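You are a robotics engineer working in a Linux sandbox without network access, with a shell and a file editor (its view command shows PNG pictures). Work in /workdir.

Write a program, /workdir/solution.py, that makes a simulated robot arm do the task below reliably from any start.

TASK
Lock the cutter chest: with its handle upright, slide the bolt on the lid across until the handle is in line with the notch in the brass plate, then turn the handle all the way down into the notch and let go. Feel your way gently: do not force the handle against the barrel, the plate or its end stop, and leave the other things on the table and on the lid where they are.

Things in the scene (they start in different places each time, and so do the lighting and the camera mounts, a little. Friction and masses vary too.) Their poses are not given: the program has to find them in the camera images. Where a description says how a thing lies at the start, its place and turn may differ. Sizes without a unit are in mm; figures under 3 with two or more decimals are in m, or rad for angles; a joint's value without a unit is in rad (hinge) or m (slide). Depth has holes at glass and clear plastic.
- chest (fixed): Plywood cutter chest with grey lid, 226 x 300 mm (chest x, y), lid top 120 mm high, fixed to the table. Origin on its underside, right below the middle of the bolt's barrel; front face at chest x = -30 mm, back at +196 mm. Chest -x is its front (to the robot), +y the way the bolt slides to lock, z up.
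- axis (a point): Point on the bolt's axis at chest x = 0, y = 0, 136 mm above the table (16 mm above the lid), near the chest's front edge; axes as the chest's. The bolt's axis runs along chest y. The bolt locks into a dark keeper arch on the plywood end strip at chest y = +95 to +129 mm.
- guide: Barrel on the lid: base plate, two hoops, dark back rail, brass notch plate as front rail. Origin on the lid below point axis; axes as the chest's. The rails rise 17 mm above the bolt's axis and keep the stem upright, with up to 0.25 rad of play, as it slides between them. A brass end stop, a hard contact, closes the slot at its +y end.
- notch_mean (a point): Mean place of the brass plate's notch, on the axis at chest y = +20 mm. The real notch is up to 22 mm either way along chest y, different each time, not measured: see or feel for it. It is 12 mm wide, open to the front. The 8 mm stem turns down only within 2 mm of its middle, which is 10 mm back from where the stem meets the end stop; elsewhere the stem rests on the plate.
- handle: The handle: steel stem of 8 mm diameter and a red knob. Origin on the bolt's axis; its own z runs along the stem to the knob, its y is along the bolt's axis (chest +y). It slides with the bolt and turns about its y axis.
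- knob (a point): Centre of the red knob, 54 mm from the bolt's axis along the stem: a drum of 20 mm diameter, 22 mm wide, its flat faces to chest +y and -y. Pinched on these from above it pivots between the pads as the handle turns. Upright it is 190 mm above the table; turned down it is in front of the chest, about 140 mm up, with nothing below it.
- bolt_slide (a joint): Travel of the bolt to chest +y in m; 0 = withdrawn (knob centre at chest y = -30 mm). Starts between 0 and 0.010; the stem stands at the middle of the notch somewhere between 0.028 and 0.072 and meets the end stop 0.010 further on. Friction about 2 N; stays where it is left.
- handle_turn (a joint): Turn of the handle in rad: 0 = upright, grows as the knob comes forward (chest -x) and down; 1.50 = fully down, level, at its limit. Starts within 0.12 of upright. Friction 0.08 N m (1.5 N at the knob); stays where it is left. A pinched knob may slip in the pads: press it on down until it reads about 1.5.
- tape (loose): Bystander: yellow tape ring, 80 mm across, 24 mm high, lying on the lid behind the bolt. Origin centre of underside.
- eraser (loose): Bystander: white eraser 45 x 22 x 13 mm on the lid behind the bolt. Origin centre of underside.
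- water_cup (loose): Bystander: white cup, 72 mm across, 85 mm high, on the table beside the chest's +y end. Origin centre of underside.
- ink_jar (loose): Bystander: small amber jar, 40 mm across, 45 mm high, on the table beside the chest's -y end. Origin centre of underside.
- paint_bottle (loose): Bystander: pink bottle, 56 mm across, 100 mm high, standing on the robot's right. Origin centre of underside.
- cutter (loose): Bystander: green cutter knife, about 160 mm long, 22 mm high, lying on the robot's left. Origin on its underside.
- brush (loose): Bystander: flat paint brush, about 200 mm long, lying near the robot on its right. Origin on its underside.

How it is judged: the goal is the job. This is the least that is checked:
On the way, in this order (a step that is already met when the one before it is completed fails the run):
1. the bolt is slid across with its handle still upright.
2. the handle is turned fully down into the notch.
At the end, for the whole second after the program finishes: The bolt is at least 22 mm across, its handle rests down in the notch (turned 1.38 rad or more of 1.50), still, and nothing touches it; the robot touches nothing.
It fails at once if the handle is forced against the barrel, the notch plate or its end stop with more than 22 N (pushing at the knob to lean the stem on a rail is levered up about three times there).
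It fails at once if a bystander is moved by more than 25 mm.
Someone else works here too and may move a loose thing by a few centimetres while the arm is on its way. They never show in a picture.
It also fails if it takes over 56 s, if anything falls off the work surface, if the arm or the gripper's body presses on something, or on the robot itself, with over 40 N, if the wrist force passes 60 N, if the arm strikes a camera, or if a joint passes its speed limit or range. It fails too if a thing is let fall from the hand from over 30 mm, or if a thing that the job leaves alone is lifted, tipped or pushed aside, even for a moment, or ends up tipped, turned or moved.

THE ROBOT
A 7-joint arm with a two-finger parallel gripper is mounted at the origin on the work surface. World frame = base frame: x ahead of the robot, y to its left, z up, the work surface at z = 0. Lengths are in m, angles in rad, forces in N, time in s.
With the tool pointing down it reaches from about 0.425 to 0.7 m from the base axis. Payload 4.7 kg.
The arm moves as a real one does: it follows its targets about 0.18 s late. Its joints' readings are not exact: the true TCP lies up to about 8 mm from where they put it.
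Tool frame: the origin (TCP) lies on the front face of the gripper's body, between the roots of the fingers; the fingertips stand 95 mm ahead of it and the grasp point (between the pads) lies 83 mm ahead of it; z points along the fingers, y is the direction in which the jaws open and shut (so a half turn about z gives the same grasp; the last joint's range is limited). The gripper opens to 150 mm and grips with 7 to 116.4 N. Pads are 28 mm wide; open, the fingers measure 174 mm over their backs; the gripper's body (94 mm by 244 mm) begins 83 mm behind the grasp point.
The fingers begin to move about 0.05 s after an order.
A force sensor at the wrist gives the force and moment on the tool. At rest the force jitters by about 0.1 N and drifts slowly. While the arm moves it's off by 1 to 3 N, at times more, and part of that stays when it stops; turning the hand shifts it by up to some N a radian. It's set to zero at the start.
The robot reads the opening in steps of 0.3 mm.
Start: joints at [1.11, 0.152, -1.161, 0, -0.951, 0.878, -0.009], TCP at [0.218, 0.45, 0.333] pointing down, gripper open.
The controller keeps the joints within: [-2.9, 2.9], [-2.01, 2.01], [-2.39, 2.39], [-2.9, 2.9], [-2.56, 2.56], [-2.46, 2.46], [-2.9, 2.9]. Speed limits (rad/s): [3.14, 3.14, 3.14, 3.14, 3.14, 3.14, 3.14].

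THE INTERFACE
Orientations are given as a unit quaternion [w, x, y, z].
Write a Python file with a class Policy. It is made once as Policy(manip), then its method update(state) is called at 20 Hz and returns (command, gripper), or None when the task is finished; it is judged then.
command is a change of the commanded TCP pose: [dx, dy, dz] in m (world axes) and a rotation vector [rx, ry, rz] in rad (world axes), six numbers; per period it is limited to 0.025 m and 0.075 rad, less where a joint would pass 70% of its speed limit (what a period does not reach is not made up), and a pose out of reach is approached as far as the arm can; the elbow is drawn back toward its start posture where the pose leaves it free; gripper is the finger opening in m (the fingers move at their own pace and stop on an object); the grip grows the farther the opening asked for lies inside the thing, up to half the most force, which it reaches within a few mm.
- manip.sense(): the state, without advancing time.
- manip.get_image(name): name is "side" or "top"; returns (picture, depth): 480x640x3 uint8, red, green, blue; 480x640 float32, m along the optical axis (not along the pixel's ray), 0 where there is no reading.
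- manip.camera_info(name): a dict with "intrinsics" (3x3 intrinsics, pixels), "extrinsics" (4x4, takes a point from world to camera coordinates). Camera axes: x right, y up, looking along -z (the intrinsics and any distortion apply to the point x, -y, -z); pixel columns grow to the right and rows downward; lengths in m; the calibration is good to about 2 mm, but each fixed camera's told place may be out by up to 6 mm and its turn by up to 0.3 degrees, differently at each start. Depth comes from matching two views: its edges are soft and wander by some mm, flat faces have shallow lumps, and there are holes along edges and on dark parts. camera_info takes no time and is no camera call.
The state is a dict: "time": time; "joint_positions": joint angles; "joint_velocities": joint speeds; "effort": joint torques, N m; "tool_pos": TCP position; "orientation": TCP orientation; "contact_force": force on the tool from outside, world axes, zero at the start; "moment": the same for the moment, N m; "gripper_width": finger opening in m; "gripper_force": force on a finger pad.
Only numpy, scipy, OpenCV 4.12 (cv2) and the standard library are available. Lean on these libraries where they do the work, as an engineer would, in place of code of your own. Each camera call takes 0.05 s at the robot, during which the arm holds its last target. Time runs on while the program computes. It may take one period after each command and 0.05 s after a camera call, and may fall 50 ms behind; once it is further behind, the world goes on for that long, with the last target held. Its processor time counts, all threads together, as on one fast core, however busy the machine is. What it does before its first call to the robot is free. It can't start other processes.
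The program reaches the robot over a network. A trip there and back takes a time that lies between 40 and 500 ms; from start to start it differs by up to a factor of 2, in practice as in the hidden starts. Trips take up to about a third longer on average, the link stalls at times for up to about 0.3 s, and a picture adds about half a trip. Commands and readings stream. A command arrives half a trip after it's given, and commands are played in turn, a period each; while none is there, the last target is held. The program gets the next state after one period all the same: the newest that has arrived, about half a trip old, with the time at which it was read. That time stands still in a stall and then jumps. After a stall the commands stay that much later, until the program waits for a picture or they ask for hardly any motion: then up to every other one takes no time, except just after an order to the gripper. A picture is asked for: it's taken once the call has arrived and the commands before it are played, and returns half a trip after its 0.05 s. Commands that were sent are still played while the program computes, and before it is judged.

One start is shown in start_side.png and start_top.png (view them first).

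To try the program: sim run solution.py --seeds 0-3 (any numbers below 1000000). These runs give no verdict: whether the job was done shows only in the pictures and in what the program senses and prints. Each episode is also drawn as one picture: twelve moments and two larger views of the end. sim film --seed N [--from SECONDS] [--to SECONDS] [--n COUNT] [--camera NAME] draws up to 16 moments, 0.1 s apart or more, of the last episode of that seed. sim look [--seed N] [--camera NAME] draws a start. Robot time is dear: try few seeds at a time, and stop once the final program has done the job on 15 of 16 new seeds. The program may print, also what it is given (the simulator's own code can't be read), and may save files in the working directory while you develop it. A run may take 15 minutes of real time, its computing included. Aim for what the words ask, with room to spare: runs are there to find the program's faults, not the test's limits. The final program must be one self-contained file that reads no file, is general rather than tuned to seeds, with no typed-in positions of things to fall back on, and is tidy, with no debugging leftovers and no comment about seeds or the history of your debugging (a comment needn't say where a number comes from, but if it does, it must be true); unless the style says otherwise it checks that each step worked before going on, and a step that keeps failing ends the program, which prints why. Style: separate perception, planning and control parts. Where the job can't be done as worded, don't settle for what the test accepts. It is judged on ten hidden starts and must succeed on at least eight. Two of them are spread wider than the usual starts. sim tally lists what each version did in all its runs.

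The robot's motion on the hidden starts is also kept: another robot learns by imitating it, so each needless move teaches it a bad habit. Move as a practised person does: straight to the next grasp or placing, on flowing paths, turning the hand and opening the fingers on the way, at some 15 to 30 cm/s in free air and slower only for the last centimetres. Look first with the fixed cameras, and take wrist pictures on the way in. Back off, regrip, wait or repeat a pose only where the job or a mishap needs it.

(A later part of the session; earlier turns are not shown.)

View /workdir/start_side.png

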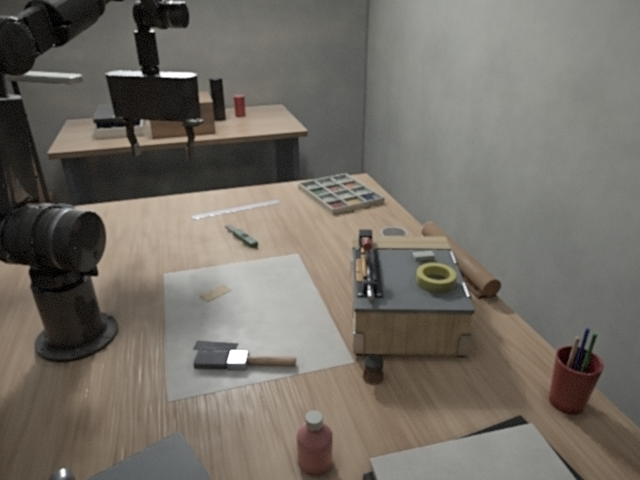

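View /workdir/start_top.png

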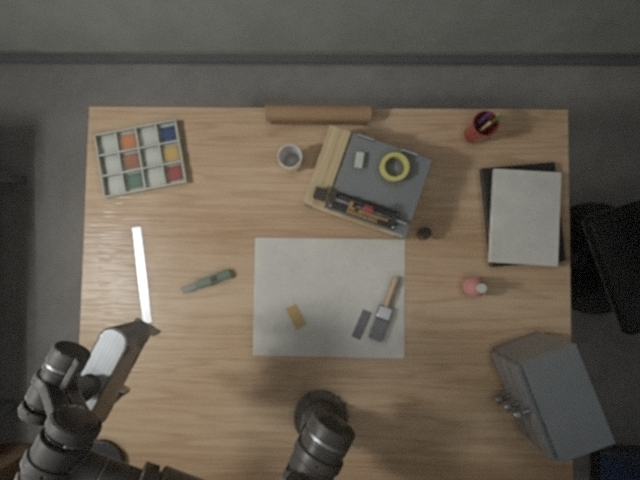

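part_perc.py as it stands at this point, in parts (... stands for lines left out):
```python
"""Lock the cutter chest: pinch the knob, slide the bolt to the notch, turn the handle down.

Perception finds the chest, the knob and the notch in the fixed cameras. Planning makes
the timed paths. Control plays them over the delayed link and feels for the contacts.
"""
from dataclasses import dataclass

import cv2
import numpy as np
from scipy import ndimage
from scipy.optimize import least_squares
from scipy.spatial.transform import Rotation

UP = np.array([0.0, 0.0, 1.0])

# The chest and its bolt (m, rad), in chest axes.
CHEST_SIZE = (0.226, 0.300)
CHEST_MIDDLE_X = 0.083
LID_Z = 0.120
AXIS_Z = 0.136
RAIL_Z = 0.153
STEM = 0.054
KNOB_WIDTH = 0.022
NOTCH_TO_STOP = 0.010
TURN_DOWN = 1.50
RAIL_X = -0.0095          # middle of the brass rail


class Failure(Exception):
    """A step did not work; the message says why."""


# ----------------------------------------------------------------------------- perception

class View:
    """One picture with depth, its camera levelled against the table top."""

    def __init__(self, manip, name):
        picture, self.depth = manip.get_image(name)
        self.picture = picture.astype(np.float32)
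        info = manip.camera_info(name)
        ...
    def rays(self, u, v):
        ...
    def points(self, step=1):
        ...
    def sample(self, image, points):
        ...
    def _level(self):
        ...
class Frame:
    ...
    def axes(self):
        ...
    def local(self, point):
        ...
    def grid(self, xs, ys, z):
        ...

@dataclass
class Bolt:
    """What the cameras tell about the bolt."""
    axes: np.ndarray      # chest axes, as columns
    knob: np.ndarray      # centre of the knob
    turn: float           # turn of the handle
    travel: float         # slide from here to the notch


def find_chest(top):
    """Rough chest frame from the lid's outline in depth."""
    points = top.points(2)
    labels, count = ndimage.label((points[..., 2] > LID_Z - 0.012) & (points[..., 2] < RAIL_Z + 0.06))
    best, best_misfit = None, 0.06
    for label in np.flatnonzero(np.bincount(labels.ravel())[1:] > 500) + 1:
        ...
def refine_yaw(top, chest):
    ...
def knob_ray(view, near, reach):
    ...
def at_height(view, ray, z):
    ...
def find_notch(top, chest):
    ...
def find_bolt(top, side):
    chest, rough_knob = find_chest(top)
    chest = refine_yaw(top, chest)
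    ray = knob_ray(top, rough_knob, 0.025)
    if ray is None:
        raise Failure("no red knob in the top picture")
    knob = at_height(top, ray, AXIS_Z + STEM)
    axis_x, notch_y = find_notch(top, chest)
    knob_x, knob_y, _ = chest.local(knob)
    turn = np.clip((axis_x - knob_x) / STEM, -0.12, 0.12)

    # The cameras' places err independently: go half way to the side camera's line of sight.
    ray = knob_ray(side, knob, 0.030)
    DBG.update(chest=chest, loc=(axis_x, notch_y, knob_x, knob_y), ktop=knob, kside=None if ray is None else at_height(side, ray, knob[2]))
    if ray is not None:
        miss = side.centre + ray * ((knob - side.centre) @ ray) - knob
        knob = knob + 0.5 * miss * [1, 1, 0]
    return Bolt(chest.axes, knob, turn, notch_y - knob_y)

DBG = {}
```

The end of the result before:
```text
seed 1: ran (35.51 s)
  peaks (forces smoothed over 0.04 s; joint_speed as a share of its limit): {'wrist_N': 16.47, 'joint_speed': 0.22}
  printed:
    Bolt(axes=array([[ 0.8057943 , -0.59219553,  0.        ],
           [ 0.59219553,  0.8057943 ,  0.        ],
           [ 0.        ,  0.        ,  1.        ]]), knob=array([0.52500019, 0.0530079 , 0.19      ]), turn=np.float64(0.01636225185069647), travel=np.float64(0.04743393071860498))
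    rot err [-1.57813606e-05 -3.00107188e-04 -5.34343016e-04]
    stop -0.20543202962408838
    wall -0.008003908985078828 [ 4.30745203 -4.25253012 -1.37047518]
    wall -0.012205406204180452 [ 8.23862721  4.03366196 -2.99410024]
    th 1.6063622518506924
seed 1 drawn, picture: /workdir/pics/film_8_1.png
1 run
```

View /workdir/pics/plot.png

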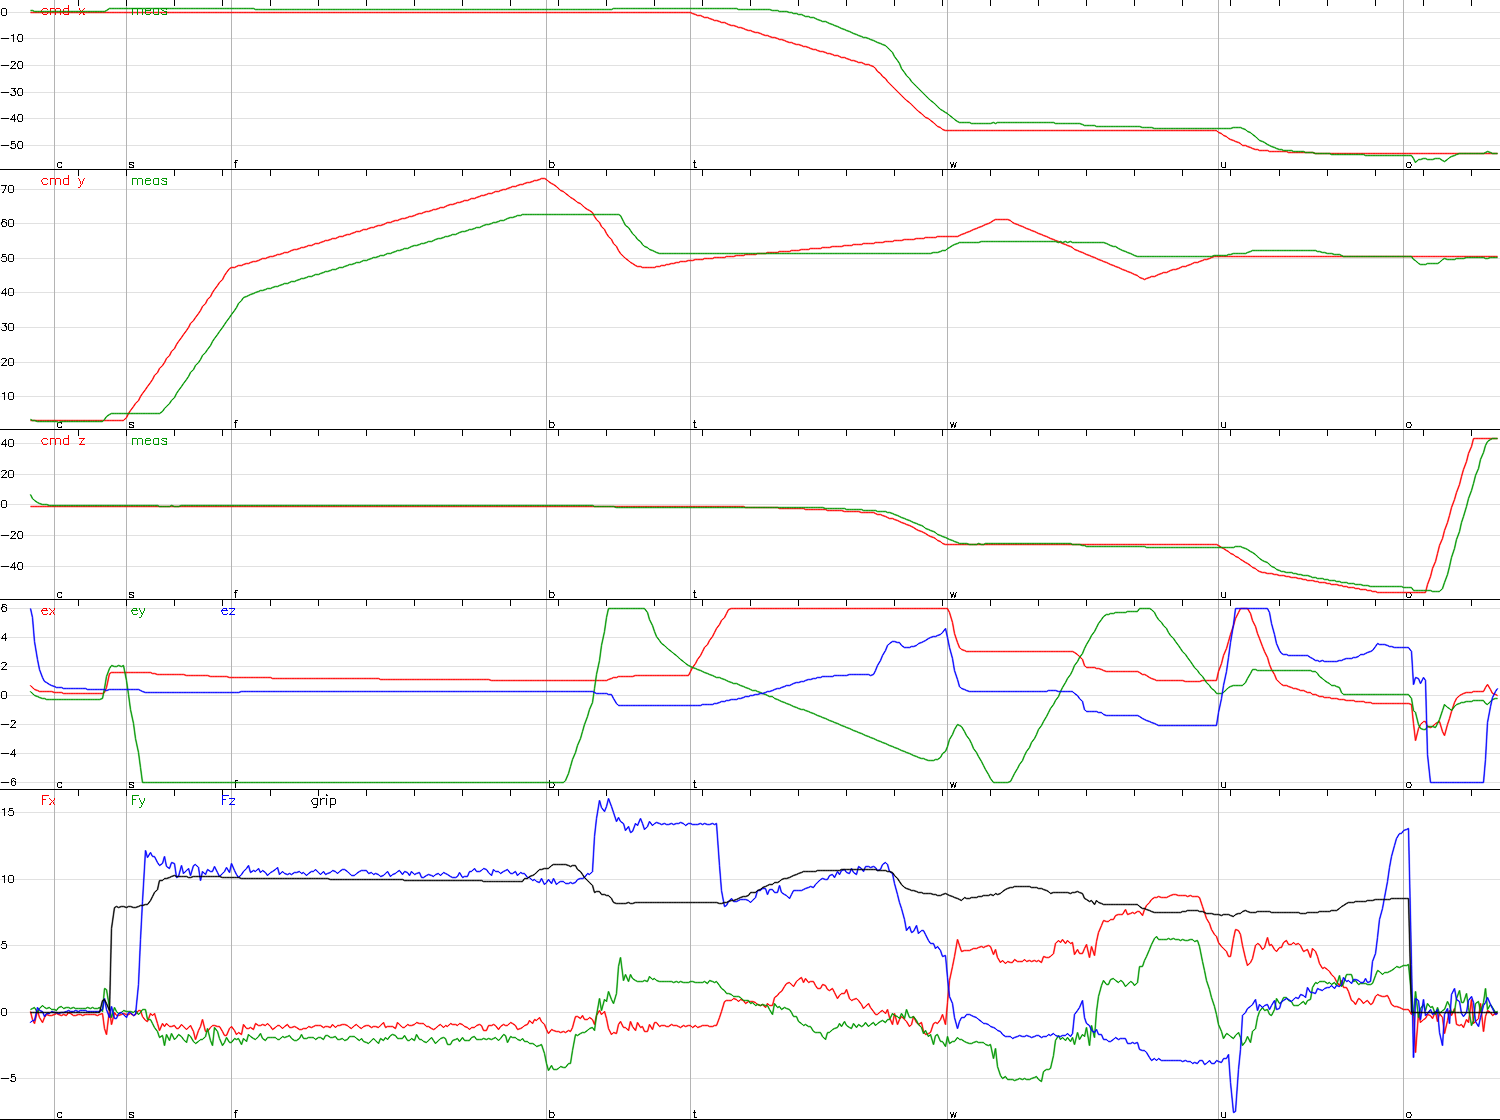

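```bash
cd /workdir; python - <<'E'
import pickle,glob,numpy as np
from scipy.spatial.transform import Rotation
np.set_printoptions(precision=1,suppress=True,linewidth=250,floatmode='fixed')
log,A,knob,turn,trav=pickle.load(open(glob.glob('logs/e_*')[0],'rb'))
q0=log[80][1]['joint_positions'];print(q0*100)
R0=Rotation.from_quat(np.roll(log[80][1]['orientation'],-1))
for i in list(range(84,135,2))+list(range(260,480,5))+list(range(540,len(log),4)):
    ph,st,p,w=log[i];R=Rotation.from_quat(np.roll(st['orientation'],-1))
    print(i,ph,'c',(p-knob-[0,0,.083])@A*1e3,'g',(st['tool_pos']+R.apply([0,0,.083])-knob)@A*1e3,'r',(R*R0.inv()).as_rotvec()@A*1e3,'q',(st['joint_positions']-q0)*1e3,'F',st['contact_force']@A,'%.1f %.1f'%(st['gripper_width']*1e3,st['gripper_force']))
E
```

```text
[   9.6   22.1 -122.7   -0.0  -89.9   79.4  -53.7]
84 c c [ 0.0  3.0 -1.0] g [ 0.1  2.7 -0.6] r [ 0.0  0.0 -0.0] q [-0.0  0.0 -0.0 -0.0  0.0 -0.0 -0.0] F [-0.2  0.4  0.0] 38.6 0.0
86 c c [ 0.0  3.0 -1.0] g [ 0.1  2.7 -0.6] r [ 0.0  0.0 -0.0] q [-0.0  0.0 -0.0 -0.0  0.0  0.0  0.0] F [-0.2  0.4  0.0] 34.7 0.0
88 c c [ 0.0  3.0 -1.0] g [ 0.1  2.7 -0.6] r [ 0.0  0.0 -0.0] q [-0.0  0.0 -0.0 -0.0  0.0 -0.0  0.0] F [-0.3  0.3  0.0] 30.5 0.0
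90 c c [ 0.0  3.0 -1.0] g [ 0.1  2.7 -0.6] r [ 0.1  0.0 -0.0] q [-0.0  0.0 -0.0  0.1 -0.0  0.1  0.0] F [-0.1  0.1  0.2] 27.2 0.9
92 c c [ 0.0  3.0 -1.0] g [ 0.5  4.3 -0.7] r [0.6 0.9 4.2] q [ 3.0 -0.0 -0.2  0.1 -0.4  0.5 -1.2] F [-1.7  1.7  0.2] 23.0 0.6
94 c c [ 0.0  3.0 -1.0] g [ 1.6  5.0 -0.6] r [-0.2 -0.1  6.5] q [ 5.3  0.0 -0.1 -0.1  0.0 -0.3 -1.2] F [-0.9 -0.4  0.4] 22.1 6.3
96 c c [ 0.0  3.0 -1.0] g [ 1.5  5.0 -0.6] r [-0.1 -0.2  6.2] q [ 5.1  0.0 -0.0  0.1  0.0 -0.3 -1.1] F [-0.3  0.0 -0.5] 22.1 7.9
98 c c [ 0.0  3.0 -1.0] g [ 1.5  5.0 -0.6] r [-0.0 -0.2  6.2] q [ 5.1  0.0 -0.0  0.1  0.0 -0.2 -1.1] F [-0.2  0.0 -0.1] 22.1 7.9
100 s c [ 0.0  4.0 -1.0] g [ 1.5  5.0 -0.6] r [-0.1 -0.2  6.3] q [ 5.2  0.0 -0.0  0.0  0.0 -0.3 -1.1] F [-0.2  0.1 -0.4] 22.1 7.9
102 s c [ 0.0  6.0 -1.0] g [ 1.5  5.0 -0.6] r [-0.1 -0.2  6.3] q [ 5.2  0.0 -0.0  0.0  0.0 -0.3 -1.1] F [-0.1  0.0 -0.1] 22.1 7.9
104 s c [ 0.0  8.0 -1.0] g [ 1.5  5.0 -0.6] r [-0.1 -0.2  6.3] q [ 5.2  0.0 -0.0  0.0  0.0 -0.3 -1.1] F [-0.2  0.1 -0.2] 22.1 7.9
106 s c [ 0.0 10.0 -1.0] g [ 1.5  5.0 -0.7] r [-0.3 -0.5  5.9] q [ 5.2 -0.4 -0.7  0.0  0.2 -0.7 -0.8] F [ 0.1 -0.0  5.5] 22.1 8.0
108 s c [ 0.0 12.0 -1.0] g [ 1.5  5.0 -0.8] r [-0.5 -0.9  5.6] q [ 5.2 -0.9 -1.6  0.0  0.4 -1.3 -0.4] F [-0.7  0.2 12.1] 22.1 8.1
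110 s c [ 0.0 14.0 -1.0] g [ 1.5  5.0 -0.8] r [-1.5 -2.3  3.4] q [ 5.3 -2.7 -3.7 -0.1  0.6 -3.2  1.9] F [-0.1 -0.5 12.0] 22.1 8.4
112 s c [ 0.0 16.0 -1.0] g [ 1.5  5.0 -0.8] r [-2.7 -4.2  0.5] q [ 5.2 -5.1 -6.6 -0.2  0.5 -5.9  4.7] F [-0.1 -1.2 11.7] 22.1 9.0
114 s c [ 0.0 18.0 -1.0] g [ 1.4  5.1 -0.8] r [-5.4 -5.2 -1.4] q [ 6.9 -7.7 -9.6 -2.0  0.5 -8.6  8.0] F [-1.4 -1.9 11.0] 22.1 9.9
116 s c [ 0.0 20.0 -1.0] g [ 1.4  6.4 -0.8] r [-6.5 -5.3 -1.9] q [  9.9 -10.3 -12.7  -3.0   0.5  -9.8  11.4] F [-1.1 -2.5 11.7] 22.1 10.0
118 s c [ 0.0 22.0 -1.0] g [ 1.4  8.1 -0.8] r [-7.1 -5.2 -2.0] q [ 13.2 -12.9 -15.7  -3.6   0.4 -10.4  14.8] F [-1.1 -2.2 10.8] 22.1 10.1
120 s c [ 0.0 24.0 -1.0] g [ 1.4  9.8 -0.8] r [-7.6 -5.0 -2.2] q [ 16.5 -15.5 -18.7  -4.2   0.2 -11.1  18.2] F [-1.0 -2.1 11.2] 22.1 10.3
122 s c [ 0.0 26.0 -1.0] g [ 1.4 11.9 -0.8] r [-7.6 -5.0 -2.2] q [ 19.9 -18.1 -21.5  -4.2  -0.9 -12.3  21.6] F [-1.2 -1.7 10.2] 22.1 10.2
124 s c [ 0.0 28.0 -1.0] g [ 1.4 13.9 -0.8] r [-7.5 -4.9 -2.2] q [ 23.2 -20.8 -24.4  -4.2  -1.9 -13.4  25.0] F [-1.1 -2.0 10.4] 22.1 10.2
126 s c [ 0.0 30.0 -1.0] g [ 1.4 15.9 -0.8] r [-7.4 -4.8 -2.2] q [ 26.6 -23.4 -27.2  -4.2  -2.8 -14.4  28.3] F [-1.1 -1.7 10.8] 22.1 10.2
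128 s c [ 0.0 32.0 -1.0] g [ 1.4 17.9 -0.8] r [-7.5 -4.7 -2.2] q [ 30.0 -26.0 -30.0  -4.3  -3.7 -15.5  31.8] F [-1.5 -2.2 11.0] 22.1 10.2
130 s c [ 0.0 34.0 -1.0] g [ 1.3 19.9 -0.8] r [-7.6 -4.7 -2.3] q [ 33.4 -28.5 -32.8  -4.4  -4.6 -16.6  35.2] F [-1.4 -2.2 10.9] 22.1 10.2
132 s c [ 0.0 36.0 -1.0] g [ 1.3 21.8 -0.8] r [-7.7 -4.6 -2.3] q [ 36.8 -31.1 -35.5  -4.6  -5.4 -17.6  38.6] F [-0.6 -2.1 10.6] 22.1 10.2
134 s c [ 0.0 38.0 -1.0] g [ 1.3 23.6 -0.8] r [-7.7 -4.5 -2.3] q [ 40.0 -33.4 -38.1  -4.7  -6.2 -18.5  41.7] F [-1.5 -1.3 10.8] 22.1 10.2
260 f c [ 0.0 70.4 -1.0] g [ 1.0 61.7 -0.8] r [-6.7 -2.7 -2.4] q [106.9 -78.0 -85.6  -5.0 -20.3 -33.2 108.7] F [-0.8 -1.9 10.4] 22.1 9.8
265 f c [ 0.0 71.4 -1.0] g [ 1.0 62.7 -0.8] r [-6.7 -2.7 -2.4] q [108.7 -79.1 -86.7  -5.0 -20.7 -33.5 110.5] F [-1.1 -2.0 10.5] 22.1 9.8
270 f c [ 0.0 72.4 -1.0] g [ 1.0 62.7 -0.8] r [-8.8 -2.8 -2.6] q [110.5 -80.1 -87.8  -6.9 -20.8 -34.6 112.3] F [-0.6 -2.5 10.0] 22.1 10.4
275 b c [ 0.0 72.7 -1.0] g [ 1.0 62.8 -0.8] r [-10.7  -3.1  -3.1] q [112.0 -81.2 -89.0  -8.5 -21.1 -36.2 114.1] F [-1.3 -3.9  9.8] 22.1 10.8
280 b c [ 0.0 70.2 -1.0] g [ 1.0 62.8 -0.8] r [-11.8  -3.5  -3.5] q [112.8 -81.9 -89.8  -9.4 -21.3 -37.3 115.3] F [-1.5 -4.2  9.8] 22.1 11.1
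285 b c [ 0.0 67.7 -1.0] g [ 1.0 62.8 -0.8] r [-11.8  -3.5  -2.1] q [112.8 -81.9 -89.8  -9.4 -21.3 -37.3 113.8] F [-1.5 -3.9  9.8] 22.1 11.0
290 b c [ 0.0 65.2 -1.0] g [ 1.0 62.7 -0.8] r [-9.3 -4.7 -0.3] q [110.2 -81.9 -89.8  -6.6 -21.3 -37.3 109.8] F [-0.3 -1.6 10.0] 22.1 10.3
295 b c [ 0.0 62.2 -1.0] g [ 1.0 62.7 -0.8] r [-4.9 -6.3  0.5] q [105.9 -81.6 -89.5  -1.8 -21.3 -37.0 105.2] F [-0.9 -1.4 13.2] 22.1 9.0
300 b c [ 0.0 57.3 -1.0] g [ 1.0 62.6 -0.9] r [-3.1 -4.9  2.1] q [104.9 -79.4 -87.3  -0.8 -21.3 -34.9 102.7] F [-0.5  0.8 15.5] 22.1 8.8
305 b c [ 0.0 52.3 -1.0] g [ 1.3 62.6 -1.7] r [-0.9 -1.1  5.8] q [104.7 -74.0 -82.8  -0.4 -21.7 -31.9  98.8] F [-0.9  3.4 14.6] 22.1 8.2
310 b c [ 0.0 48.8 -1.0] g [ 1.3 57.9 -1.7] r [-1.1 -1.1  5.3] q [ 96.5 -68.7 -77.3  -0.5 -20.1 -30.2  91.1] F [-0.7  2.8 13.5] 22.1 8.2
315 b c [ 0.0 47.4 -1.0] g [ 1.3 54.1 -1.7] r [-1.1 -1.0  5.3] q [ 89.6 -64.2 -72.6  -0.5 -18.6 -28.4  84.3] F [-1.1  2.3 14.2] 22.1 8.2
320 b c [ 0.0 47.5 -1.0] g [ 1.3 51.8 -1.7] r [-1.1 -1.0  5.3] q [ 85.6 -61.5 -69.7  -0.6 -17.7 -27.3  80.3] F [-0.8  2.6 14.2] 22.1 8.2
325 b c [ 0.0 48.1 -1.0] g [ 1.4 51.4 -1.7] r [-1.1 -1.0  5.2] q [ 84.8 -61.0 -69.2  -0.6 -17.5 -27.2  79.5] F [-1.1  2.3 14.1] 22.1 8.2
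330 b c [ 0.0 48.8 -1.0] g [ 1.4 51.4 -1.7] r [-1.1 -1.0  5.3] q [ 84.8 -61.0 -69.2  -0.6 -17.5 -27.2  79.5] F [-1.1  2.3 14.2] 22.1 8.2
335 t c [-0.3 49.4 -1.0] g [ 1.4 51.4 -1.7] r [-1.1 -1.0  5.1] q [ 84.8 -61.0 -69.2  -0.6 -17.5 -27.2  79.6] F [-1.0  2.3 14.2] 22.1 8.2
340 t c [-1.6 49.7 -1.1] g [ 1.4 51.4 -1.7] r [-1.1 -1.0  5.1] q [ 84.8 -61.0 -69.2  -0.6 -17.5 -27.2  79.7] F [-1.0  2.2 14.1] 22.1 8.2
345 t c [-3.0 50.1 -1.1] g [ 1.4 51.4 -1.7] r [-1.1 -1.0  5.1] q [ 84.8 -61.0 -69.2  -0.6 -17.5 -27.2  79.7] F [-1.0  2.2 14.1] 22.1 8.2
350 t c [-4.3 50.4 -1.2] g [ 1.3 51.4 -1.6] r [-1.6 -2.1  5.4] q [ 84.8 -62.3 -70.5  -0.5 -17.4 -28.1  79.4] F [0.8 1.4 8.0] 22.1 8.2
355 t c [-5.7 50.8 -1.4] g [ 1.2 51.5 -1.6] r [-3.0 -4.9  5.6] q [ 84.8 -66.0 -74.6  -0.6 -17.3 -31.7  79.1] F [0.8 1.2 8.4] 22.1 8.5
360 t c [-7.0 51.1 -1.6] g [ 1.1 51.5 -1.6] r [-4.5 -7.8  5.9] q [ 84.8 -69.7 -78.7  -0.6 -17.3 -35.4  78.8] F [0.8 0.6 8.2] 22.1 9.0
365 t c [-8.3 51.4 -1.8] g [ 0.9 51.5 -1.6] r [ -6.1 -11.0   6.5] q [ 84.7 -73.4 -82.8  -0.7 -18.4 -40.3  78.2] F [0.5 0.6 9.3] 22.1 9.4
370 t c [-9.7 51.7 -2.0] g [ 0.7 51.5 -1.7] r [ -7.5 -13.8   6.1] q [ 84.5 -77.1 -86.8  -0.6 -19.2 -44.6  78.3] F [1.1 0.6 9.0] 22.1 9.7
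375 t c [-11.0  52.0  -2.3] g [ 0.1 51.5 -1.7] r [ -8.4 -15.8   3.0] q [ 83.8 -80.8 -90.8  -0.6 -19.6 -47.5  80.8] F [2.1 0.3 8.8] 22.1 10.1
380 t c [-12.3  52.4  -2.6] g [-0.8 51.5 -1.7] r [ -9.1 -17.1  -0.4] q [ 83.1 -84.4 -94.9  -0.6 -20.2 -50.0  83.5] F [ 2.4 -0.7  9.1] 22.1 10.5
385 t c [-13.6  52.7  -3.0] g [-2.0 51.5 -1.9] r [ -9.5 -17.7  -0.8] q [ 82.2 -88.1 -99.2  -0.8 -21.0 -52.2  82.9] F [ 2.3 -1.1  9.5] 22.1 10.6
390 t c [-14.9  53.0  -3.3] g [-3.3 51.5 -2.1] r [ -9.7 -17.9  -1.2] q [  81.1  -91.6 -103.3   -0.8  -21.9  -54.0   82.3] F [ 2.1 -1.8 10.0] 22.1 10.7
395 t c [-16.2  53.3  -3.8] g [-5.1 51.5 -2.4] r [ -9.5 -17.3  -2.2] q [  79.5  -95.3 -107.9   -0.8  -23.2  -55.5   81.6] F [ 1.5 -1.3 10.1] 22.1 10.7
400 t c [-17.4  53.7  -4.2] g [-6.9 51.4 -2.8] r [ -9.2 -16.7  -3.1] q [  77.9  -98.9 -112.5   -0.8  -24.4  -57.1   80.9] F [ 1.7 -1.0 10.5] 22.1 10.7
405 t c [-18.7  54.0  -4.7] g [-8.6 51.4 -3.3] r [ -8.9 -16.1  -4.0] q [  76.3 -102.4 -117.1   -0.9  -25.6  -58.7   80.3] F [ 0.9 -0.9 10.9] 22.1 10.7
410 t c [-20.0  54.3  -5.2] g [-10.4  51.4  -3.8] r [ -8.6 -15.4  -4.8] q [  74.7 -105.8 -121.8   -0.9  -26.7  -60.3   79.4] F [ 0.4 -0.9 10.9] 22.1 10.7
415 t c [-24.1  54.7  -7.1] g [-12.2  51.4  -4.4] r [ -8.2 -14.6  -4.9] q [  73.1 -109.2 -126.6   -0.9  -27.8  -62.0   77.9] F [ 0.1 -0.7 11.1] 22.1 10.7
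420 t c [-28.8  55.0  -9.9] g [-16.6  51.4  -6.2] r [ -7.4 -12.8  -4.7] q [  69.0 -117.7 -139.3   -0.9  -30.4  -66.8   73.6] F [-0.1 -0.2  9.6] 22.1 10.3
425 t c [-33.1  55.3 -13.1] g [-23.8  51.4  -9.8] r [-4.6 -7.2 -3.1] q [  62.3 -128.0 -157.9   -0.8  -33.3  -71.6   65.3] F [-0.7  0.2  6.2] 22.1 9.3
430 t c [-37.1  55.7 -16.7] g [-28.7  51.4 -13.1] r [-4.1 -5.8 -2.4] q [  57.6 -137.9 -175.4   -1.0  -35.2  -79.8   59.9] F [-0.9 -0.9  5.9] 22.1 9.0
435 t c [-40.8  56.0 -20.6] g [-33.1  51.5 -16.7] r [-4.3 -5.7 -1.9] q [  53.8 -147.8 -193.8   -1.1  -36.5  -89.6   55.5] F [-1.5 -1.7  5.2] 22.1 8.9
440 t c [-44.0  56.3 -25.0] g [-37.1  52.2 -20.7] r [-4.2 -5.6 -1.8] q [  51.1 -156.8 -211.9   -1.1  -38.5 -100.6   52.8] F [-0.2 -2.2  4.2] 22.1 8.8
445 w c [-44.6  56.3 -25.9] g [-40.3  53.9 -24.2] r [-4.2 -6.5  0.1] q [  50.7 -166.6 -229.8   -0.7  -39.7 -110.6   50.6] F [ 4.2 -2.2 -0.4] 22.1 8.6
450 w c [-44.6  57.5 -25.9] g [-41.6  54.7 -25.6] r [-4.1 -6.2  0.7] q [  51.0 -169.8 -236.3   -0.7  -39.7 -113.5   50.3] F [ 4.6 -2.3 -0.2] 22.1 8.6
455 w c [-44.6  59.0 -25.9] g [-41.6  54.7 -25.6] r [-4.6 -7.1  0.7] q [  50.9 -171.2 -238.0   -0.7  -38.7 -114.0   50.2] F [ 4.9 -2.3 -0.6] 22.1 8.7
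460 w c [-44.6  60.5 -25.9] g [-41.6  54.7 -25.6] r [-5.2 -8.3  0.7] q [  51.0 -172.9 -240.0   -0.7  -37.5 -114.4   50.3] F [ 4.9 -2.5 -1.1] 22.1 8.8
465 w c [-44.6  61.1 -25.9] g [-41.6  54.8 -25.6] r [-6.7 -9.3 -0.7] q [  52.0 -174.8 -242.1   -1.6  -36.3 -114.9   52.5] F [ 3.9 -5.0 -1.7] 22.1 9.1
470 w c [-44.6  60.2 -25.9] g [-41.6  54.8 -25.6] r [-8.3 -9.3 -0.9] q [  53.3 -175.8 -243.3   -3.0  -35.5 -115.1   54.1] F [ 3.9 -5.1 -1.9] 22.1 9.4
475 w c [-44.6  58.7 -25.9] g [-41.6  54.8 -25.6] r [-8.4 -9.3 -0.9] q [  53.3 -175.8 -243.4   -3.1  -35.4 -115.1   54.1] F [ 3.8 -5.0 -1.8] 22.1 9.4
540 w c [-44.6  47.5 -25.9] g [-43.6  50.5 -28.0] r [3.4 1.2 3.6] q [  38.0 -158.5 -229.9    2.4  -39.0 -107.8   34.6] F [ 8.7  5.5 -3.7] 21.8 7.6
544 w c [-44.6  48.4 -25.9] g [-43.6  50.5 -28.0] r [3.4 1.2 2.7] q [  38.0 -158.5 -229.9    2.4  -39.1 -107.8   35.5] F [ 8.7  5.4 -3.9] 21.8 7.6
548 w c [-44.6  49.3 -25.9] g [-43.6  50.6 -28.0] r [3.1 1.3 2.6] q [  38.4 -158.5 -229.9    2.1  -39.1 -107.8   35.9] F [ 7.9  3.8 -3.7] 21.8 7.5
552 w c [-44.6  50.2 -25.9] g [-43.6  50.6 -28.0] r [2.7 1.6 2.4] q [  39.1 -158.5 -229.9    1.6  -39.1 -107.8   36.7] F [ 6.2  1.1 -3.9] 21.8 7.4
556 u c [-45.7  50.6 -27.7] g [-43.6  50.7 -28.0] r [2.2 1.9 2.3] q [  39.7 -158.5 -229.9    1.1  -39.1 -107.8   37.4] F [ 4.9 -1.5 -3.8] 21.8 7.3
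560 u c [-47.8  50.6 -31.5] g [-43.5  51.2 -27.9] r [2.3 2.0 2.4] q [  40.7 -158.9 -230.2    1.0  -39.3 -107.7   38.3] F [ 4.2 -1.9 -5.3] 21.8 7.3
564 u c [-49.5  50.6 -35.5] g [-43.4  51.2 -27.5] r [ 0.7 -1.1  6.2] q [  40.7 -163.1 -234.2    1.2  -36.1 -107.9   34.6] F [ 5.8 -1.9 -2.8] 21.8 7.4
568 u c [-50.9  50.6 -39.6] g [-45.3  52.0 -30.3] r [ 0.5 -1.0  3.6] q [  40.6 -167.7 -245.3    0.9  -36.1 -114.3   37.1] F [ 3.7 -2.3  0.4] 21.8 7.5
572 u c [-51.9  50.6 -43.8] g [-48.1  52.3 -35.0] r [ 1.4 -0.2  3.2] q [  37.7 -171.9 -260.3    1.4  -35.4 -123.3   34.6] F [5.1 0.0 0.6] 21.8 7.6
576 u c [-52.2  50.6 -44.8] g [-50.0  52.3 -39.1] r [1.8 0.6 2.7] q [  35.7 -174.1 -272.0    1.3  -34.4 -130.9   33.0] F [ 5.0 -0.2  0.2] 21.8 7.5
580 u c [-52.3  50.6 -45.9] g [-51.5  52.3 -42.8] r [2.4 1.3 3.1] q [  34.1 -175.1 -281.6    1.4  -33.3 -137.5   31.0] F [4.9 0.6 0.3] 21.8 7.5
584 u c [-52.5  50.6 -47.0] g [-52.0  52.3 -44.2] r [2.5 1.5 3.2] q [  33.6 -175.5 -285.3    1.4  -32.7 -140.1   30.4] F [5.0 0.9 0.9] 21.8 7.5
588 u c [-52.7  50.6 -48.0] g [-52.3  52.3 -45.3] r [2.5 1.7 3.3] q [  33.3 -175.6 -287.9    1.4  -32.2 -141.8   30.0] F [5.2 0.5 1.0] 21.8 7.5
592 u c [-52.8  50.6 -49.1] g [-52.6  52.3 -46.4] r [2.7 1.9 3.4] q [  32.9 -175.6 -290.6    1.4  -31.4 -143.4   29.5] F [4.7 0.8 1.9] 21.8 7.5
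596 u c [-52.9  50.6 -50.2] g [-52.9  52.0 -47.8] r [2.9 2.0 3.6] q [  32.0 -175.6 -294.1    1.6  -29.6 -145.0   28.4] F [4.2 2.2 1.7] 21.8 7.5
600 u c [-53.0  50.6 -51.2] g [-53.2  51.5 -49.0] r [2.5 1.5 3.4] q [  30.7 -175.6 -296.9    1.5  -28.2 -146.9   27.3] F [3.2 2.1 1.9] 21.8 7.6
604 u c [-53.1  50.6 -52.3] g [-53.3  51.2 -50.0] r [2.3 1.2 3.3] q [  30.0 -175.6 -299.4    1.4  -27.1 -148.7   26.8] F [2.3 2.0 2.0] 21.8 7.6
608 u c [-53.1  50.6 -53.4] g [-53.4  50.6 -50.9] r [0.9 1.1 1.5] q [  29.9 -175.6 -301.7    0.3  -26.0 -150.6   28.4] F [1.8 2.8 2.3] 22.1 8.2
612 u c [-53.1  50.6 -54.5] g [-53.5  50.6 -51.9] r [0.8 1.0 0.6] q [  29.9 -175.6 -304.0    0.2  -25.1 -152.2   29.3] F [0.6 2.4 2.5] 22.1 8.3
616 u c [-53.1  50.6 -55.6] g [-53.6  50.6 -52.7] r [0.7 1.0 0.3] q [  29.9 -175.6 -306.1    0.1  -23.8 -153.0   29.6] F [0.8 2.2 2.5] 22.1 8.4
620 u c [-53.1  50.6 -56.6] g [-53.7  50.6 -53.3] r [0.5 1.0 0.2] q [  30.0 -175.8 -307.8   -0.0  -22.5 -153.5   29.8] F [1.2 2.8 4.4] 22.1 8.5
624 u c [-53.1  50.6 -56.9] g [-53.7  50.6 -53.5] r [0.5 1.0 0.2] q [  30.0 -176.0 -308.6   -0.1  -21.1 -152.5   29.8] F [1.1 3.0 8.6] 22.1 8.5
628 u c [-53.1  50.6 -56.9] g [-53.7  50.6 -53.6] r [0.4 0.9 0.2] q [  30.0 -176.3 -309.4   -0.1  -20.2 -152.4   29.8] F [ 0.4  3.2 12.5] 22.1 8.5
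632 o c [-53.1  50.6 -56.9] g [-53.7  50.6 -53.7] r [0.4 0.9 0.2] q [  30.0 -176.3 -309.5   -0.1  -20.0 -152.3   29.8] F [ 0.2  3.5 13.7] 22.1 8.5
636 o c [-53.1  50.6 -56.9] g [-55.1  49.5 -56.2] r [-0.7  3.5 -1.5] q [  28.6 -174.9 -313.8   -2.3  -20.2 -156.5   30.2] F [ 0.1 -0.2 -3.4] 30.8 0.0
640 o c [-53.1  50.6 -56.9] g [-54.9  48.2 -55.7] r [-2.0  1.2 -3.8] q [  26.3 -175.7 -313.5   -2.3  -20.1 -157.9   30.1] F [-0.6  0.6  1.0] 49.6 0.0
644 o c [-53.1  50.6 -41.9] g [-55.3  48.4 -56.4] r [-1.1  2.8 -3.8] q [  26.3 -174.5 -313.9   -2.3  -20.2 -157.6   30.2] F [-0.5  0.5 -0.2] 50.1 0.0
648 o c [-53.1  50.6 -21.9] g [-55.6  49.5 -54.6] r [ 0.7  6.0 -2.1] q [  28.0 -173.9 -308.9   -2.3  -22.0 -151.4   30.2] F [-0.4  0.1 -2.5] 50.1 0.0
652 o c [-53.1  50.6  -1.9] g [-54.2  49.5 -34.3] r [ 0.4  5.3 -0.7] q [  29.5 -179.5 -266.4   -2.3  -36.2 -118.3   30.1] F [-0.3 -0.1  1.3] 50.1 0.0
656 o c [-53.1  50.6  18.1] g [-53.0  50.0 -11.8] r [ 0.1  1.3 -0.2] q [  30.0 -187.3 -221.7   -0.5  -50.4  -83.6   30.2] F [-1.0  0.7 -0.1] 50.1 0.0
660 o c [-53.1  50.6  38.1] g [-52.9  50.2   9.0] r [-0.1  0.2 -0.1] q [  30.1 -191.3 -177.0   -0.2  -62.9  -48.5   30.2] F [ 0.9 -1.0  1.1] 50.1 0.0
664 o c [-53.1  50.6  43.1] g [-52.9  50.2  29.2] r [-0.1 -0.1 -0.1] q [  30.1 -192.1 -130.6   -0.0  -74.0  -12.6   30.2] F [ 0.7  0.1 -0.4] 50.1 0.0
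668 o c [-53.1  50.6  43.1] g [-52.7  50.1  42.3] r [-0.8 -1.4 -0.1] q [  30.1 -192.2 -100.2   -0.0  -80.4   10.0   30.2] F [-0.1  0.6  0.6] 50.1 0.0
```

```bash
cd /workdir; python - <<'E'
s=open('part_perc.py').read()
s=s.replace("\nDBG = {}\n","")
s=''.join(l for l in s.splitlines(True) if 'DBG' not in l)
s=s.replace('''from dataclasses import dataclass
''','''from collections import deque
from dataclasses import dataclass
''').replace('''from scipy.optimize''','''from scipy.interpolate import BPoly
from scipy.optimize''')
s=s.replace('''RAIL_X = -0.0095          # middle of the brass rail
''','''TURN_PLAY = 0.25          # where the stem meets the plate, if it is not at the notch
RAIL_X = -0.0095          # middle of the brass rail

# The robot (m, s).
PERIOD = 0.05
START_TCP = np.array([0.218, 0.45, 0.333])   # the commanded pose at the start
GRASP_DEPTH = 0.083

# The way of working (m, rad, s, N).
OPEN = 0.064
PINCH = KNOB_WIDTH - 0.0002   # a light pinch, in which the knob can pivot
PINCH_FORCE = 5.0
AIM_OFFSET = np.array([0.0, 0.004, -0.001])  # closing nudges the bolt the way it has to go
FREE_SPEED = 0.28
WORK_SPEED = 0.07
FEEL_LEAD = 0.002         # motion on its way to the arm while it feels for a contact
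FEEL_FORCE = 2.0          # rise over the friction that counts as a contact
RADIAL_GIVE = 0.00014     # m/s per N along the stem
TRIES = 3
''')
s=s.replace('''    """A step did not work; the message says why."""
''','''    """A step did not work; the message says why."""


class MissedKnob(Failure):
    """The hand did not get hold of the knob."""
''')
s=s.replace('''    travel: float         # slide from here to the notch
''','''    travel: float         # slide from here to the notch
    side_knob: np.ndarray  # centre of the knob in the side camera's own calibration
''')
s=s.replace('''    if ray is not None:
        miss = side.centre + ray * ((knob - side.centre) @ ray) - knob
        knob = knob + 0.5 * miss * [1, 1, 0]
    return Bolt(chest.axes, knob, turn, notch_y - knob_y)
''','''    side_knob = None
    if ray is not None:
        side_knob = side.centre + ray * ((knob - side.centre) @ ray)
        knob = knob + 0.5 * (side_knob - knob) * [1, 1, 0]
    return Bolt(chest.axes, knob, turn, notch_y - knob_y, side_knob)


def seen_turn(side, bolt):
    """Turn of the handle at the notch, as the side camera sees it; None if it cannot tell."""
    if bolt.side_knob is None:
        return None
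    turns = np.arange(0.9, 1.8, 0.01)
    shifts = STEM * (along_stem(turns) - along_stem(bolt.turn)) + [0, bolt.travel, 0]
    arc = bolt.side_knob + shifts @ bolt.axes.T
    ray = knob_ray(side, arc[np.searchsorted(turns, TURN_DOWN - 0.1)], 0.030)
    if ray is None:
        return None
    misses = np.linalg.norm(np.cross(arc - side.centre, ray), axis=1)
    return turns[misses.argmin()] if misses.min() < 0.008 else None
''')
s=s.replace('''# ----------------------------------------------------------------------------- perception
''','''def along_stem(turn):
    """Direction of the stem in chest axes."""
    return np.stack([-np.sin(turn), np.zeros_like(turn), np.cos(turn)], -1)


def along_turn(turn):
    """Direction in which the knob moves as the turn grows, in chest axes."""
    return along_stem(turn + np.pi / 2)


# ----------------------------------------------------------------------------- perception
''')
s+='''

# ------------------------------------------------------------------------------- planning

def ramp(distance, speed, end_speed=0.0, accel=0.35):
    """Steps, one a period, that cover a distance and slow down to end_speed."""
    steps, left, v = [], distance, end_speed
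    while left > 1e-6:
        v = min(v + accel * PERIOD, speed, np.sqrt(end_speed ** 2 + accel * left))
        steps.append(min(v * PERIOD, left))
        left -= steps[-1]
    return steps


def jaw_yaw(bolt, point, yaw):
    """Heading of the jaws along the bolt that asks the least turn of the wrist."""
    swung = yaw + np.arctan2(bolt.knob[1], bolt.knob[0]) - np.arctan2(point[1], point[0])
    along = np.arctan2(bolt.axes[1, 1], bolt.axes[0, 1])
    return swung + (along - swung + np.pi / 2) % np.pi - np.pi / 2


def swing(start, start_yaw, goal, goal_yaw):
    """Poses, one a period, that swing round the base and come straight down on the goal."""
    a, b = (np.array([np.arctan2(p[1], p[0]), np.hypot(p[0], p[1]), p[2], yaw])
            for p, yaw in ((start, start_yaw), (goal, goal_yaw)))
    over = b + [0, 0, 0.075, 0]
    controls = np.array([a, (a + over) / 2, over, over, (over + b) / 2, b])
    bearing, radius, z, yaw = BPoly(controls[:, None], [0, 1])(np.linspace(0, 1, 600)).T
    points = np.c_[radius * np.cos(bearing), radius * np.sin(bearing), z]
    steps = np.maximum(np.linalg.norm(np.diff(points, axis=0), axis=1), 0.25 * np.abs(np.diff(yaw)))
    done = np.cumsum(steps) - steps / 2
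    left = steps.sum() - done
    speed = np.minimum.reduce([np.full_like(left, FREE_SPEED), np.sqrt(1.4 * done), np.sqrt(0.35 * left)])
    times = np.r_[0, np.cumsum(steps / speed)]
    ticks = np.arange(PERIOD, times[-1] + PERIOD, PERIOD)
    poses = np.stack([np.interp(ticks, times, column) for column in (*points.T, yaw)], -1)
    return [(pose[:3], pose[3]) for pose in poses]


# -------------------------------------------------------------------------------- control

class Hand:
    """The grasp point, commanded and measured, in working axes; the tool points down."""

    def __init__(self, state):
        self.axes = np.eye(3)
        self.force_zero = np.zeros(3)
        self.state = state
        self.fresh = True
        self.lag = 8                  # periods from a command to its effect in the state
        jaws = self._rotation().apply([0, 1, 0])
        self.yaw = self._sent_yaw = np.arctan2(jaws[1], jaws[0])
        self.target = START_TCP - GRASP_DEPTH * UP
        self._sent = self.target.copy()
        self._steps = deque(maxlen=40)
        self.opening = state["gripper_width"]

    def _rotation(self):
        return Rotation.from_quat(np.roll(self.state["orientation"], -1))

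    def work_in(self, axes):
        self.target = self.axes @ self.target @ axes
        self.axes = axes

    def observe(self, state):
        self.fresh = state["time"] > self.state["time"]
        self.state = state

    def command(self):
        target = self.axes @ self.target
        change = np.r_[target - self._sent, 0, 0, self.yaw - self._sent_yaw]
        self._sent, self._sent_yaw = target, self.yaw
        self._steps.append(change[:3])
        return change, self.opening

    def zero_force(self):
        self.force_zero = np.array(self.state["contact_force"])

    @property
    def point(self):
        return (self.state["tool_pos"] + self._rotation().apply(GRASP_DEPTH * UP)) @ self.axes

    @property
    def force(self):
        return (self.state["contact_force"] - self.force_zero) @ self.axes

    @property
    def feel_speed(self):
        return FEEL_LEAD / (self.lag * PERIOD)

    def pending(self, margin=0):
        """Commanded motion that does not show in the state yet."""
        return np.sum(list(self._steps)[-(self.lag + margin):], axis=0) @ self.axes


class Resistance:
    """Tells a contact from steady friction by the rise of the opposing force."""

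    def __init__(self, friction=()):
        self.samples = list(friction)

    def rise(self, force):
        self.samples.append(force)
        friction = np.median(self.samples[:-3]) if len(self.samples) > 6 else 2.0
        return np.mean(self.samples[-2:]) - np.clip(friction, 1.0, 4.0)


class Job:
    """The steps of the job, as generators that yield once a period."""

    def __init__(self, manip, hand):
        self.manip = manip
        self.hand = hand
        self.bolt = None
        self.pivot = None             # the bolt's axis, in the hand's own readings

    def run(self):
        stop_y = yield from self.take_knob()
        notch_y = yield from self.into_notch(stop_y)
        yield from self.turn_down(notch_y)
        for attempt in range(TRIES):
            down = self.hand.point
            yield from self.let_go()
            turn = seen_turn(View(self.manip, "side"), self.bolt)
            if turn is None:
                print("Locked, by touch; the side camera could not confirm it.")
                return
            if turn > TURN_DOWN - 0.12:
                print(f"Locked: the handle is seen turned {turn:.2f} rad.")
                return
            if attempt < TRIES - 1:
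                yield from self.glide(down + STEM * (TURN_DOWN - turn) * UP, WORK_SPEED)
                yield from self.pinch()
                self.pivot = self.hand.point - STEM * along_stem(turn)
                yield from self.turn_down(notch_y)
        raise Failure(f"the handle stays at {turn:.2f} rad")

    def take_knob(self):
        """Look, reach and pinch. Returns the y at which the hand should meet the end stop."""
        hand = self.hand
        lookout = hand.target.copy(), hand.yaw
        for attempt in range(TRIES):
            self.bolt = self.look()
            hand.work_in(self.bolt.axes)
            try:
                yield from self.reach()
                knob = yield from self.pinch()
            except MissedKnob:
                if attempt == TRIES - 1:
                    raise
                yield from self.withdraw(*lookout)
            else:
                self.pivot = knob - STEM * along_stem(self.bolt.turn)
                return knob[1] + self.bolt.travel + NOTCH_TO_STOP

    def into_notch(self, stop_y):
        """Slide to the end stop, back to the notch and turn the stem into it. Returns its y."""
        for shift in (0.0, 0.002, -0.002):
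            stop_y = yield from self.slide_to_stop(stop_y)
            notch_y = stop_y - NOTCH_TO_STOP + shift
            if (yield from self.slide_back(notch_y)) and (yield from self.enter_notch(notch_y)):
                return notch_y
        raise Failure("the stem does not go into the notch")

    def look(self):
        for attempt in range(TRIES):
            try:
                return find_bolt(View(self.manip, "top"), View(self.manip, "side"))
            except Failure:
                if attempt == TRIES - 1:
                    raise

    def reach(self):
        """Swing to the knob, timing the link on the way."""
        hand, axes = self.hand, self.bolt.axes
        start, goal = axes @ hand.target, self.bolt.knob + axes @ AIM_OFFSET
        path = swing(start, hand.yaw, goal, jaw_yaw(self.bolt, start, hand.yaw))
        points = np.array([point for point, _ in path]) @ axes
        hand.opening = OPEN
        lags = []
        for i, (_, yaw) in enumerate(path):
            hand.target, hand.yaw = points[i].copy(), yaw
            yield
            lags.append(i + 1 - np.linalg.norm(points - hand.point, axis=1).argmin())
            if np.linalg.norm(hand.force) > 15:
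                raise MissedKnob("the hand touched something on its way to the knob")
        hand.lag = int(np.clip(np.median(lags[len(lags) // 2:]), 5, 24))

    def withdraw(self, point, yaw):
        """Rise and swing back out of the cameras' view."""
        hand = self.hand
        hand.opening = OPEN
        for point, hand.yaw in swing(point, yaw, hand.axes @ hand.target, hand.yaw)[::-1]:
            hand.target = point @ hand.axes
            yield
        yield from self.wait(hand.lag)

    def pinch(self):
        """Close on the knob. Returns where it stood before a finger pushed it along."""
        hand = self.hand
        before, clear_gap, touch_gap, push = hand.point, hand.state["gripper_width"], None, 0.0
        waited = 0
        while hand.state["gripper_force"] < PINCH_FORCE or hand.state["gripper_width"] > KNOB_WIDTH + 0.001:
            if hand.opening > PINCH:
                hand.opening = max(hand.opening - 0.0025 * hand.fresh, PINCH)
            else:
                waited += hand.fresh
                hand.opening -= 0.00005 * (waited > hand.lag + 4)
            if waited > hand.lag + 30:
                raise MissedKnob("the fingers did not close on the knob")
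            yield
            if touch_gap is None and hand.state["gripper_force"] < 0.2:
                before, clear_gap = hand.point, hand.state["gripper_width"]
                if np.linalg.norm(hand.force) > 15:
                    raise MissedKnob("a finger landed on the bolt")
                hand.zero_force()
                continue
            if touch_gap is None:
                touch_gap = hand.state["gripper_width"]
            force = hand.force[1]
            push += force + 1000 * (hand.point[1] - before[1])
            hand.target[1] += 0.00005 * (force - np.clip(force, -4, 4))
        # The first touch fell between two readings: take the one nearer to the end stop.
        offset = touch_gap - KNOB_WIDTH if push > 0 else KNOB_WIDTH - clear_gap
        return before + [0, offset / 2, 0]

    def slide_to_stop(self, expected):
        """Slide briskly to just short of the end stop, then feel for it. Returns its y."""
        hand = self.hand
        for step in ramp(expected - 0.003 - hand.target[1], WORK_SPEED, hand.feel_speed):
            yield from self.guide([0, step, 0])
            if -hand.force[1] > 12:
                raise Failure("the bolt is jammed")
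        resistance = Resistance()
        while hand.point[1] < expected + 0.015 and hand.target[1] < expected + 0.030:
            yield from self.guide([0, hand.feel_speed * PERIOD * hand.fresh, 0])
            rise = resistance.rise(-hand.force[1])
            if rise > FEEL_FORCE * (1 if hand.point[1] > expected - 0.003 else 3):
                return hand.point[1]
        raise Failure("no end stop was felt")

    def slide_back(self, notch_y):
        """Draw the bolt back through the play in the arm, never asking more than is left."""
        hand = self.hand
        for step in ramp(hand.target[1] - notch_y, WORK_SPEED, 0.02, accel=0.8):
            yield from self.guide([0, -step, 0])
        for _ in range(100):
            left = hand.point[1] - notch_y
            if left < 0.0006:
                return left > -0.0012
            step = np.clip(0.4 * (left + hand.pending(margin=2)[1]), 0, 0.001)
            yield from self.guide([0, -step * hand.fresh, 0])
        return False

    def enter_notch(self, notch_y):
        """Turn the stem gently past the plate's edge; turn it back if it meets the plate."""
        hand = self.hand
        upright = hand.target.copy()
        resistance = Resistance()
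        for _ in range(200):
            turn = self.turn()
            if turn > TURN_PLAY + 0.07:
                return True
            ahead = turn + hand.pending(margin=2) @ along_turn(turn) / STEM
            speed = np.clip(5 * STEM * (TURN_PLAY - 0.04 - ahead), 0.8 * hand.feel_speed, 0.025)
            yield from self.guide(along_turn(ahead) * speed * PERIOD * hand.fresh, notch_y)
            if resistance.rise(-hand.force @ along_turn(turn)) > FEEL_FORCE and turn > TURN_PLAY - 0.1:
                break
        hand.target -= 0.004 * along_turn(self.turn())
        yield from self.glide(upright, WORK_SPEED)
        yield from self.wait(hand.lag)
        return False

    def turn_down(self, notch_y):
        """Carry the knob round its arc, then press it on down until its limit is felt."""
        hand = self.hand
        ahead = self.turn() + hand.pending() @ along_turn(self.turn()) / STEM
        for step in ramp(STEM * (TURN_DOWN - 0.1 - ahead), WORK_SPEED, hand.feel_speed):
            yield from self.guide(step * along_turn(ahead + step / STEM / 2), notch_y)
            ahead += step / STEM
            if -hand.force @ along_turn(self.turn()) > 12:
                raise Failure("the handle is jammed")
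        resistance = Resistance()
        while ahead < TURN_DOWN + 0.35:
            step = 0.7 * hand.feel_speed * PERIOD * hand.fresh
            yield from self.guide(step * along_turn(min(ahead, TURN_DOWN)), notch_y)
            ahead += step / STEM
            turn = self.turn()
            rise = resistance.rise(-hand.force @ along_turn(turn))
            if rise > FEEL_FORCE * (1 if turn > TURN_DOWN - 0.08 else 3):
                hand.target -= 0.7 * FEEL_LEAD * along_turn(TURN_DOWN)
                return
        raise Failure("the handle's limit was not felt")

    def let_go(self):
        hand = self.hand
        hand.opening = OPEN
        yield from self.wait(5)
        yield from self.glide(hand.target + 0.09 * UP, 0.2)
        yield from self.wait(4)

    def turn(self):
        """Turn of the pinched handle, from the place of the hand."""
        x, _, z = self.hand.point - self.pivot
        return np.arctan2(-x, z)

    def guide(self, step, hold_y=None):
        """One period with the knob in hand: take the step, give along the stem, keep to hold_y."""
        hand = self.hand
        hand.target += step
        if hand.fresh:
            stem = along_stem(self.turn())
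            hand.target += stem * RADIAL_GIVE * PERIOD * (hand.force @ stem) * 7 / hand.lag
            if hold_y is not None:
                aim = hold_y + np.clip(2 * (hold_y - hand.point[1]), -0.003, 0.003)
                hand.target[1] += 0.15 * (aim - hand.target[1])
        yield

    def glide(self, goal, speed):
        way = goal - self.hand.target
        distance = np.linalg.norm(way)
        for step in ramp(distance, speed, accel=0.8):
            self.hand.target += way * step / distance
            yield

    @staticmethod
    def wait(periods):
        for _ in range(periods):
            yield


class Policy:
    def __init__(self, manip):
        self.hand = Hand(manip.sense())
        self.job = Job(manip, self.hand)
        self.steps = self._steps()

    def _steps(self):
        try:
            yield from self.job.run()
        except Failure as failure:
            print(f"Stopped: {failure}.")
            if self.job.bolt is not None:
                yield from self.job.let_go()

    def update(self, state):
        self.hand.observe(state)
        try:
            next(self.steps)
        except StopIteration:
            return None
        return self.hand.command()
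'''
open('solution.py','w').write(s)
E
cat > dbg_tail.py <<'E'

import pickle as _pk
_P=Policy
_V=View.__init__
_views=[]
def _vi(s,m,n):
    _V(s,m,n);_views.append((n,s.picture.astype('u1'),s.depth,m.camera_info(n)))
View.__init__=_vi
class Policy(_P):
    log=[]
    def update(s,st):
        r=_P.update(s,st);h=s.hand;j=s.job;b=j.bolt
        g=s.steps;n='end'
        while g is not None and getattr(g,'gi_frame',None):
            if g.gi_code.co_name not in('guide','wait','glide'):n=g.gi_code.co_name
            g=g.gi_yieldfrom
        s.log.append((n,st,h.axes@h.target+.083*UP,h.opening,None if j.pivot is None else (j.turn(),h.point,h.force)))
        if r is None and b is not None:
            k='%.0f_%.0f'%(b.knob[0]*1e3,b.knob[1]*1e3)
            _pk.dump((s.log,b.axes,b.knob,b.turn,b.travel,_views),open('/workdir/logs/r_%s.pkl'%k,'wb'))
            print(k,'yaw %.0f turn0 %.2f travel %.1f lag %d'%(np.degrees(np.arctan2(b.axes[1,0],b.axes[0,0])),b.turn,b.travel*1e3,h.lag),'side',None if b.side_knob is None else ((b.side_knob-b.knob)*2e3).round(0))
            L=s.log;i0=0;out=[];y0=j.pivot[1] if j.pivot is not None else 0
            for i in range(1,len(L)):
                if L[i][0]!=L[i0][0]:
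                    t='%s %.1fs'%(L[i0][0],(i-i0)*.05)
                    if L[i][4] and L[i0][4]:
                        F=np.array([l[4][2] for l in L[i0:i+6]]);th=np.array([l[4][0] for l in L[i0:i+6]])
                        Ft=-(F*along_turn(th)).sum(1);Fr=(F*along_stem(th)).sum(1)
                        t+=' th %.2f dy %.1f Ft %.1f Fy %.1f Fr %.0f'%(L[i][4][0],(L[i][4][1][1]-y0-b.travel)*1e3,abs(Ft).max(),abs(F[:,1]).max(),abs(Fr).max())
                    elif L[i][4]: t+=' off %.1f g %.1f'%((j.pivot[1]-b.knob@b.axes[:,1])*1e3,L[i+3][1]['gripper_force'])
                    out.append(t);i0=i
            print('\n'.join(out))
        return r
E
cat > go.sh <<'E'
cat solution.py dbg_tail.py $2 > dbg.py; sim run dbg.py --seeds $1
E
rm logs/e_*; sh go.sh 0-1
```

```text
seed 0: ran (15.82 s)
  peaks (forces smoothed over 0.04 s; joint_speed as a share of its limit): {'wrist_N': 14.36, 'joint_speed': 0.17}
  printed:
    Locked: the handle is seen turned 1.55 rad.
    575_-48 yaw -24 turn0 0.01 travel 25.9 lag 7 side [-2.  1.  2.]
    reach 3.5s
    pinch 1.2s off -0.1 g 8.4
    slide_to_stop 2.2s th 0.02 dy 11.7 Ft 2.3 Fy 8.3 Fr 10
    slide_back 1.1s th 0.02 dy 1.0 Ft 1.9 Fy 8.3 Fr 15
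    enter_notch 1.9s th 0.32 dy 3.3 Ft 3.8 Fy 2.5 Fr 15
    turn_down 3.0s th 1.49 dy 1.1 Ft 10.6 Fy 2.6 Fr 6
    let_go 1.2s th 0.56 dy 2.4 Ft 10.6 Fy 2.1 Fr 6
seed 1: ran (15.37 s)
  peaks (forces smoothed over 0.04 s; joint_speed as a share of its limit): {'wrist_N': 14.61, 'joint_speed': 0.17}
  printed:
    Locked: the handle is seen turned 1.46 rad.
    525_53 yaw 36 turn0 0.02 travel 47.4 lag 6 side [ 5. -3. -8.]
    reach 3.0s
    pinch 1.1s off 5.0 g 8.2
    slide_to_stop 2.2s th 0.01 dy 10.4 Ft 2.0 Fy 10.6 Fr 13
    slide_back 1.0s th 0.02 dy -0.2 Ft 2.3 Fy 10.6 Fr 11
    enter_notch 2.2s th 0.33 dy 1.1 Ft 3.3 Fy 2.4 Fr 14
    turn_down 3.0s th 1.51 dy 1.2 Ft 9.7 Fy 2.8 Fr 5
    let_go 1.2s th 0.55 dy -0.9 Ft 9.7 Fy 1.8 Fr 4
seed 0 drawn, picture: /workdir/pics/film_10_0.png
seed 1 drawn, picture: /workdir/pics/film_10_1.png
2 run
```

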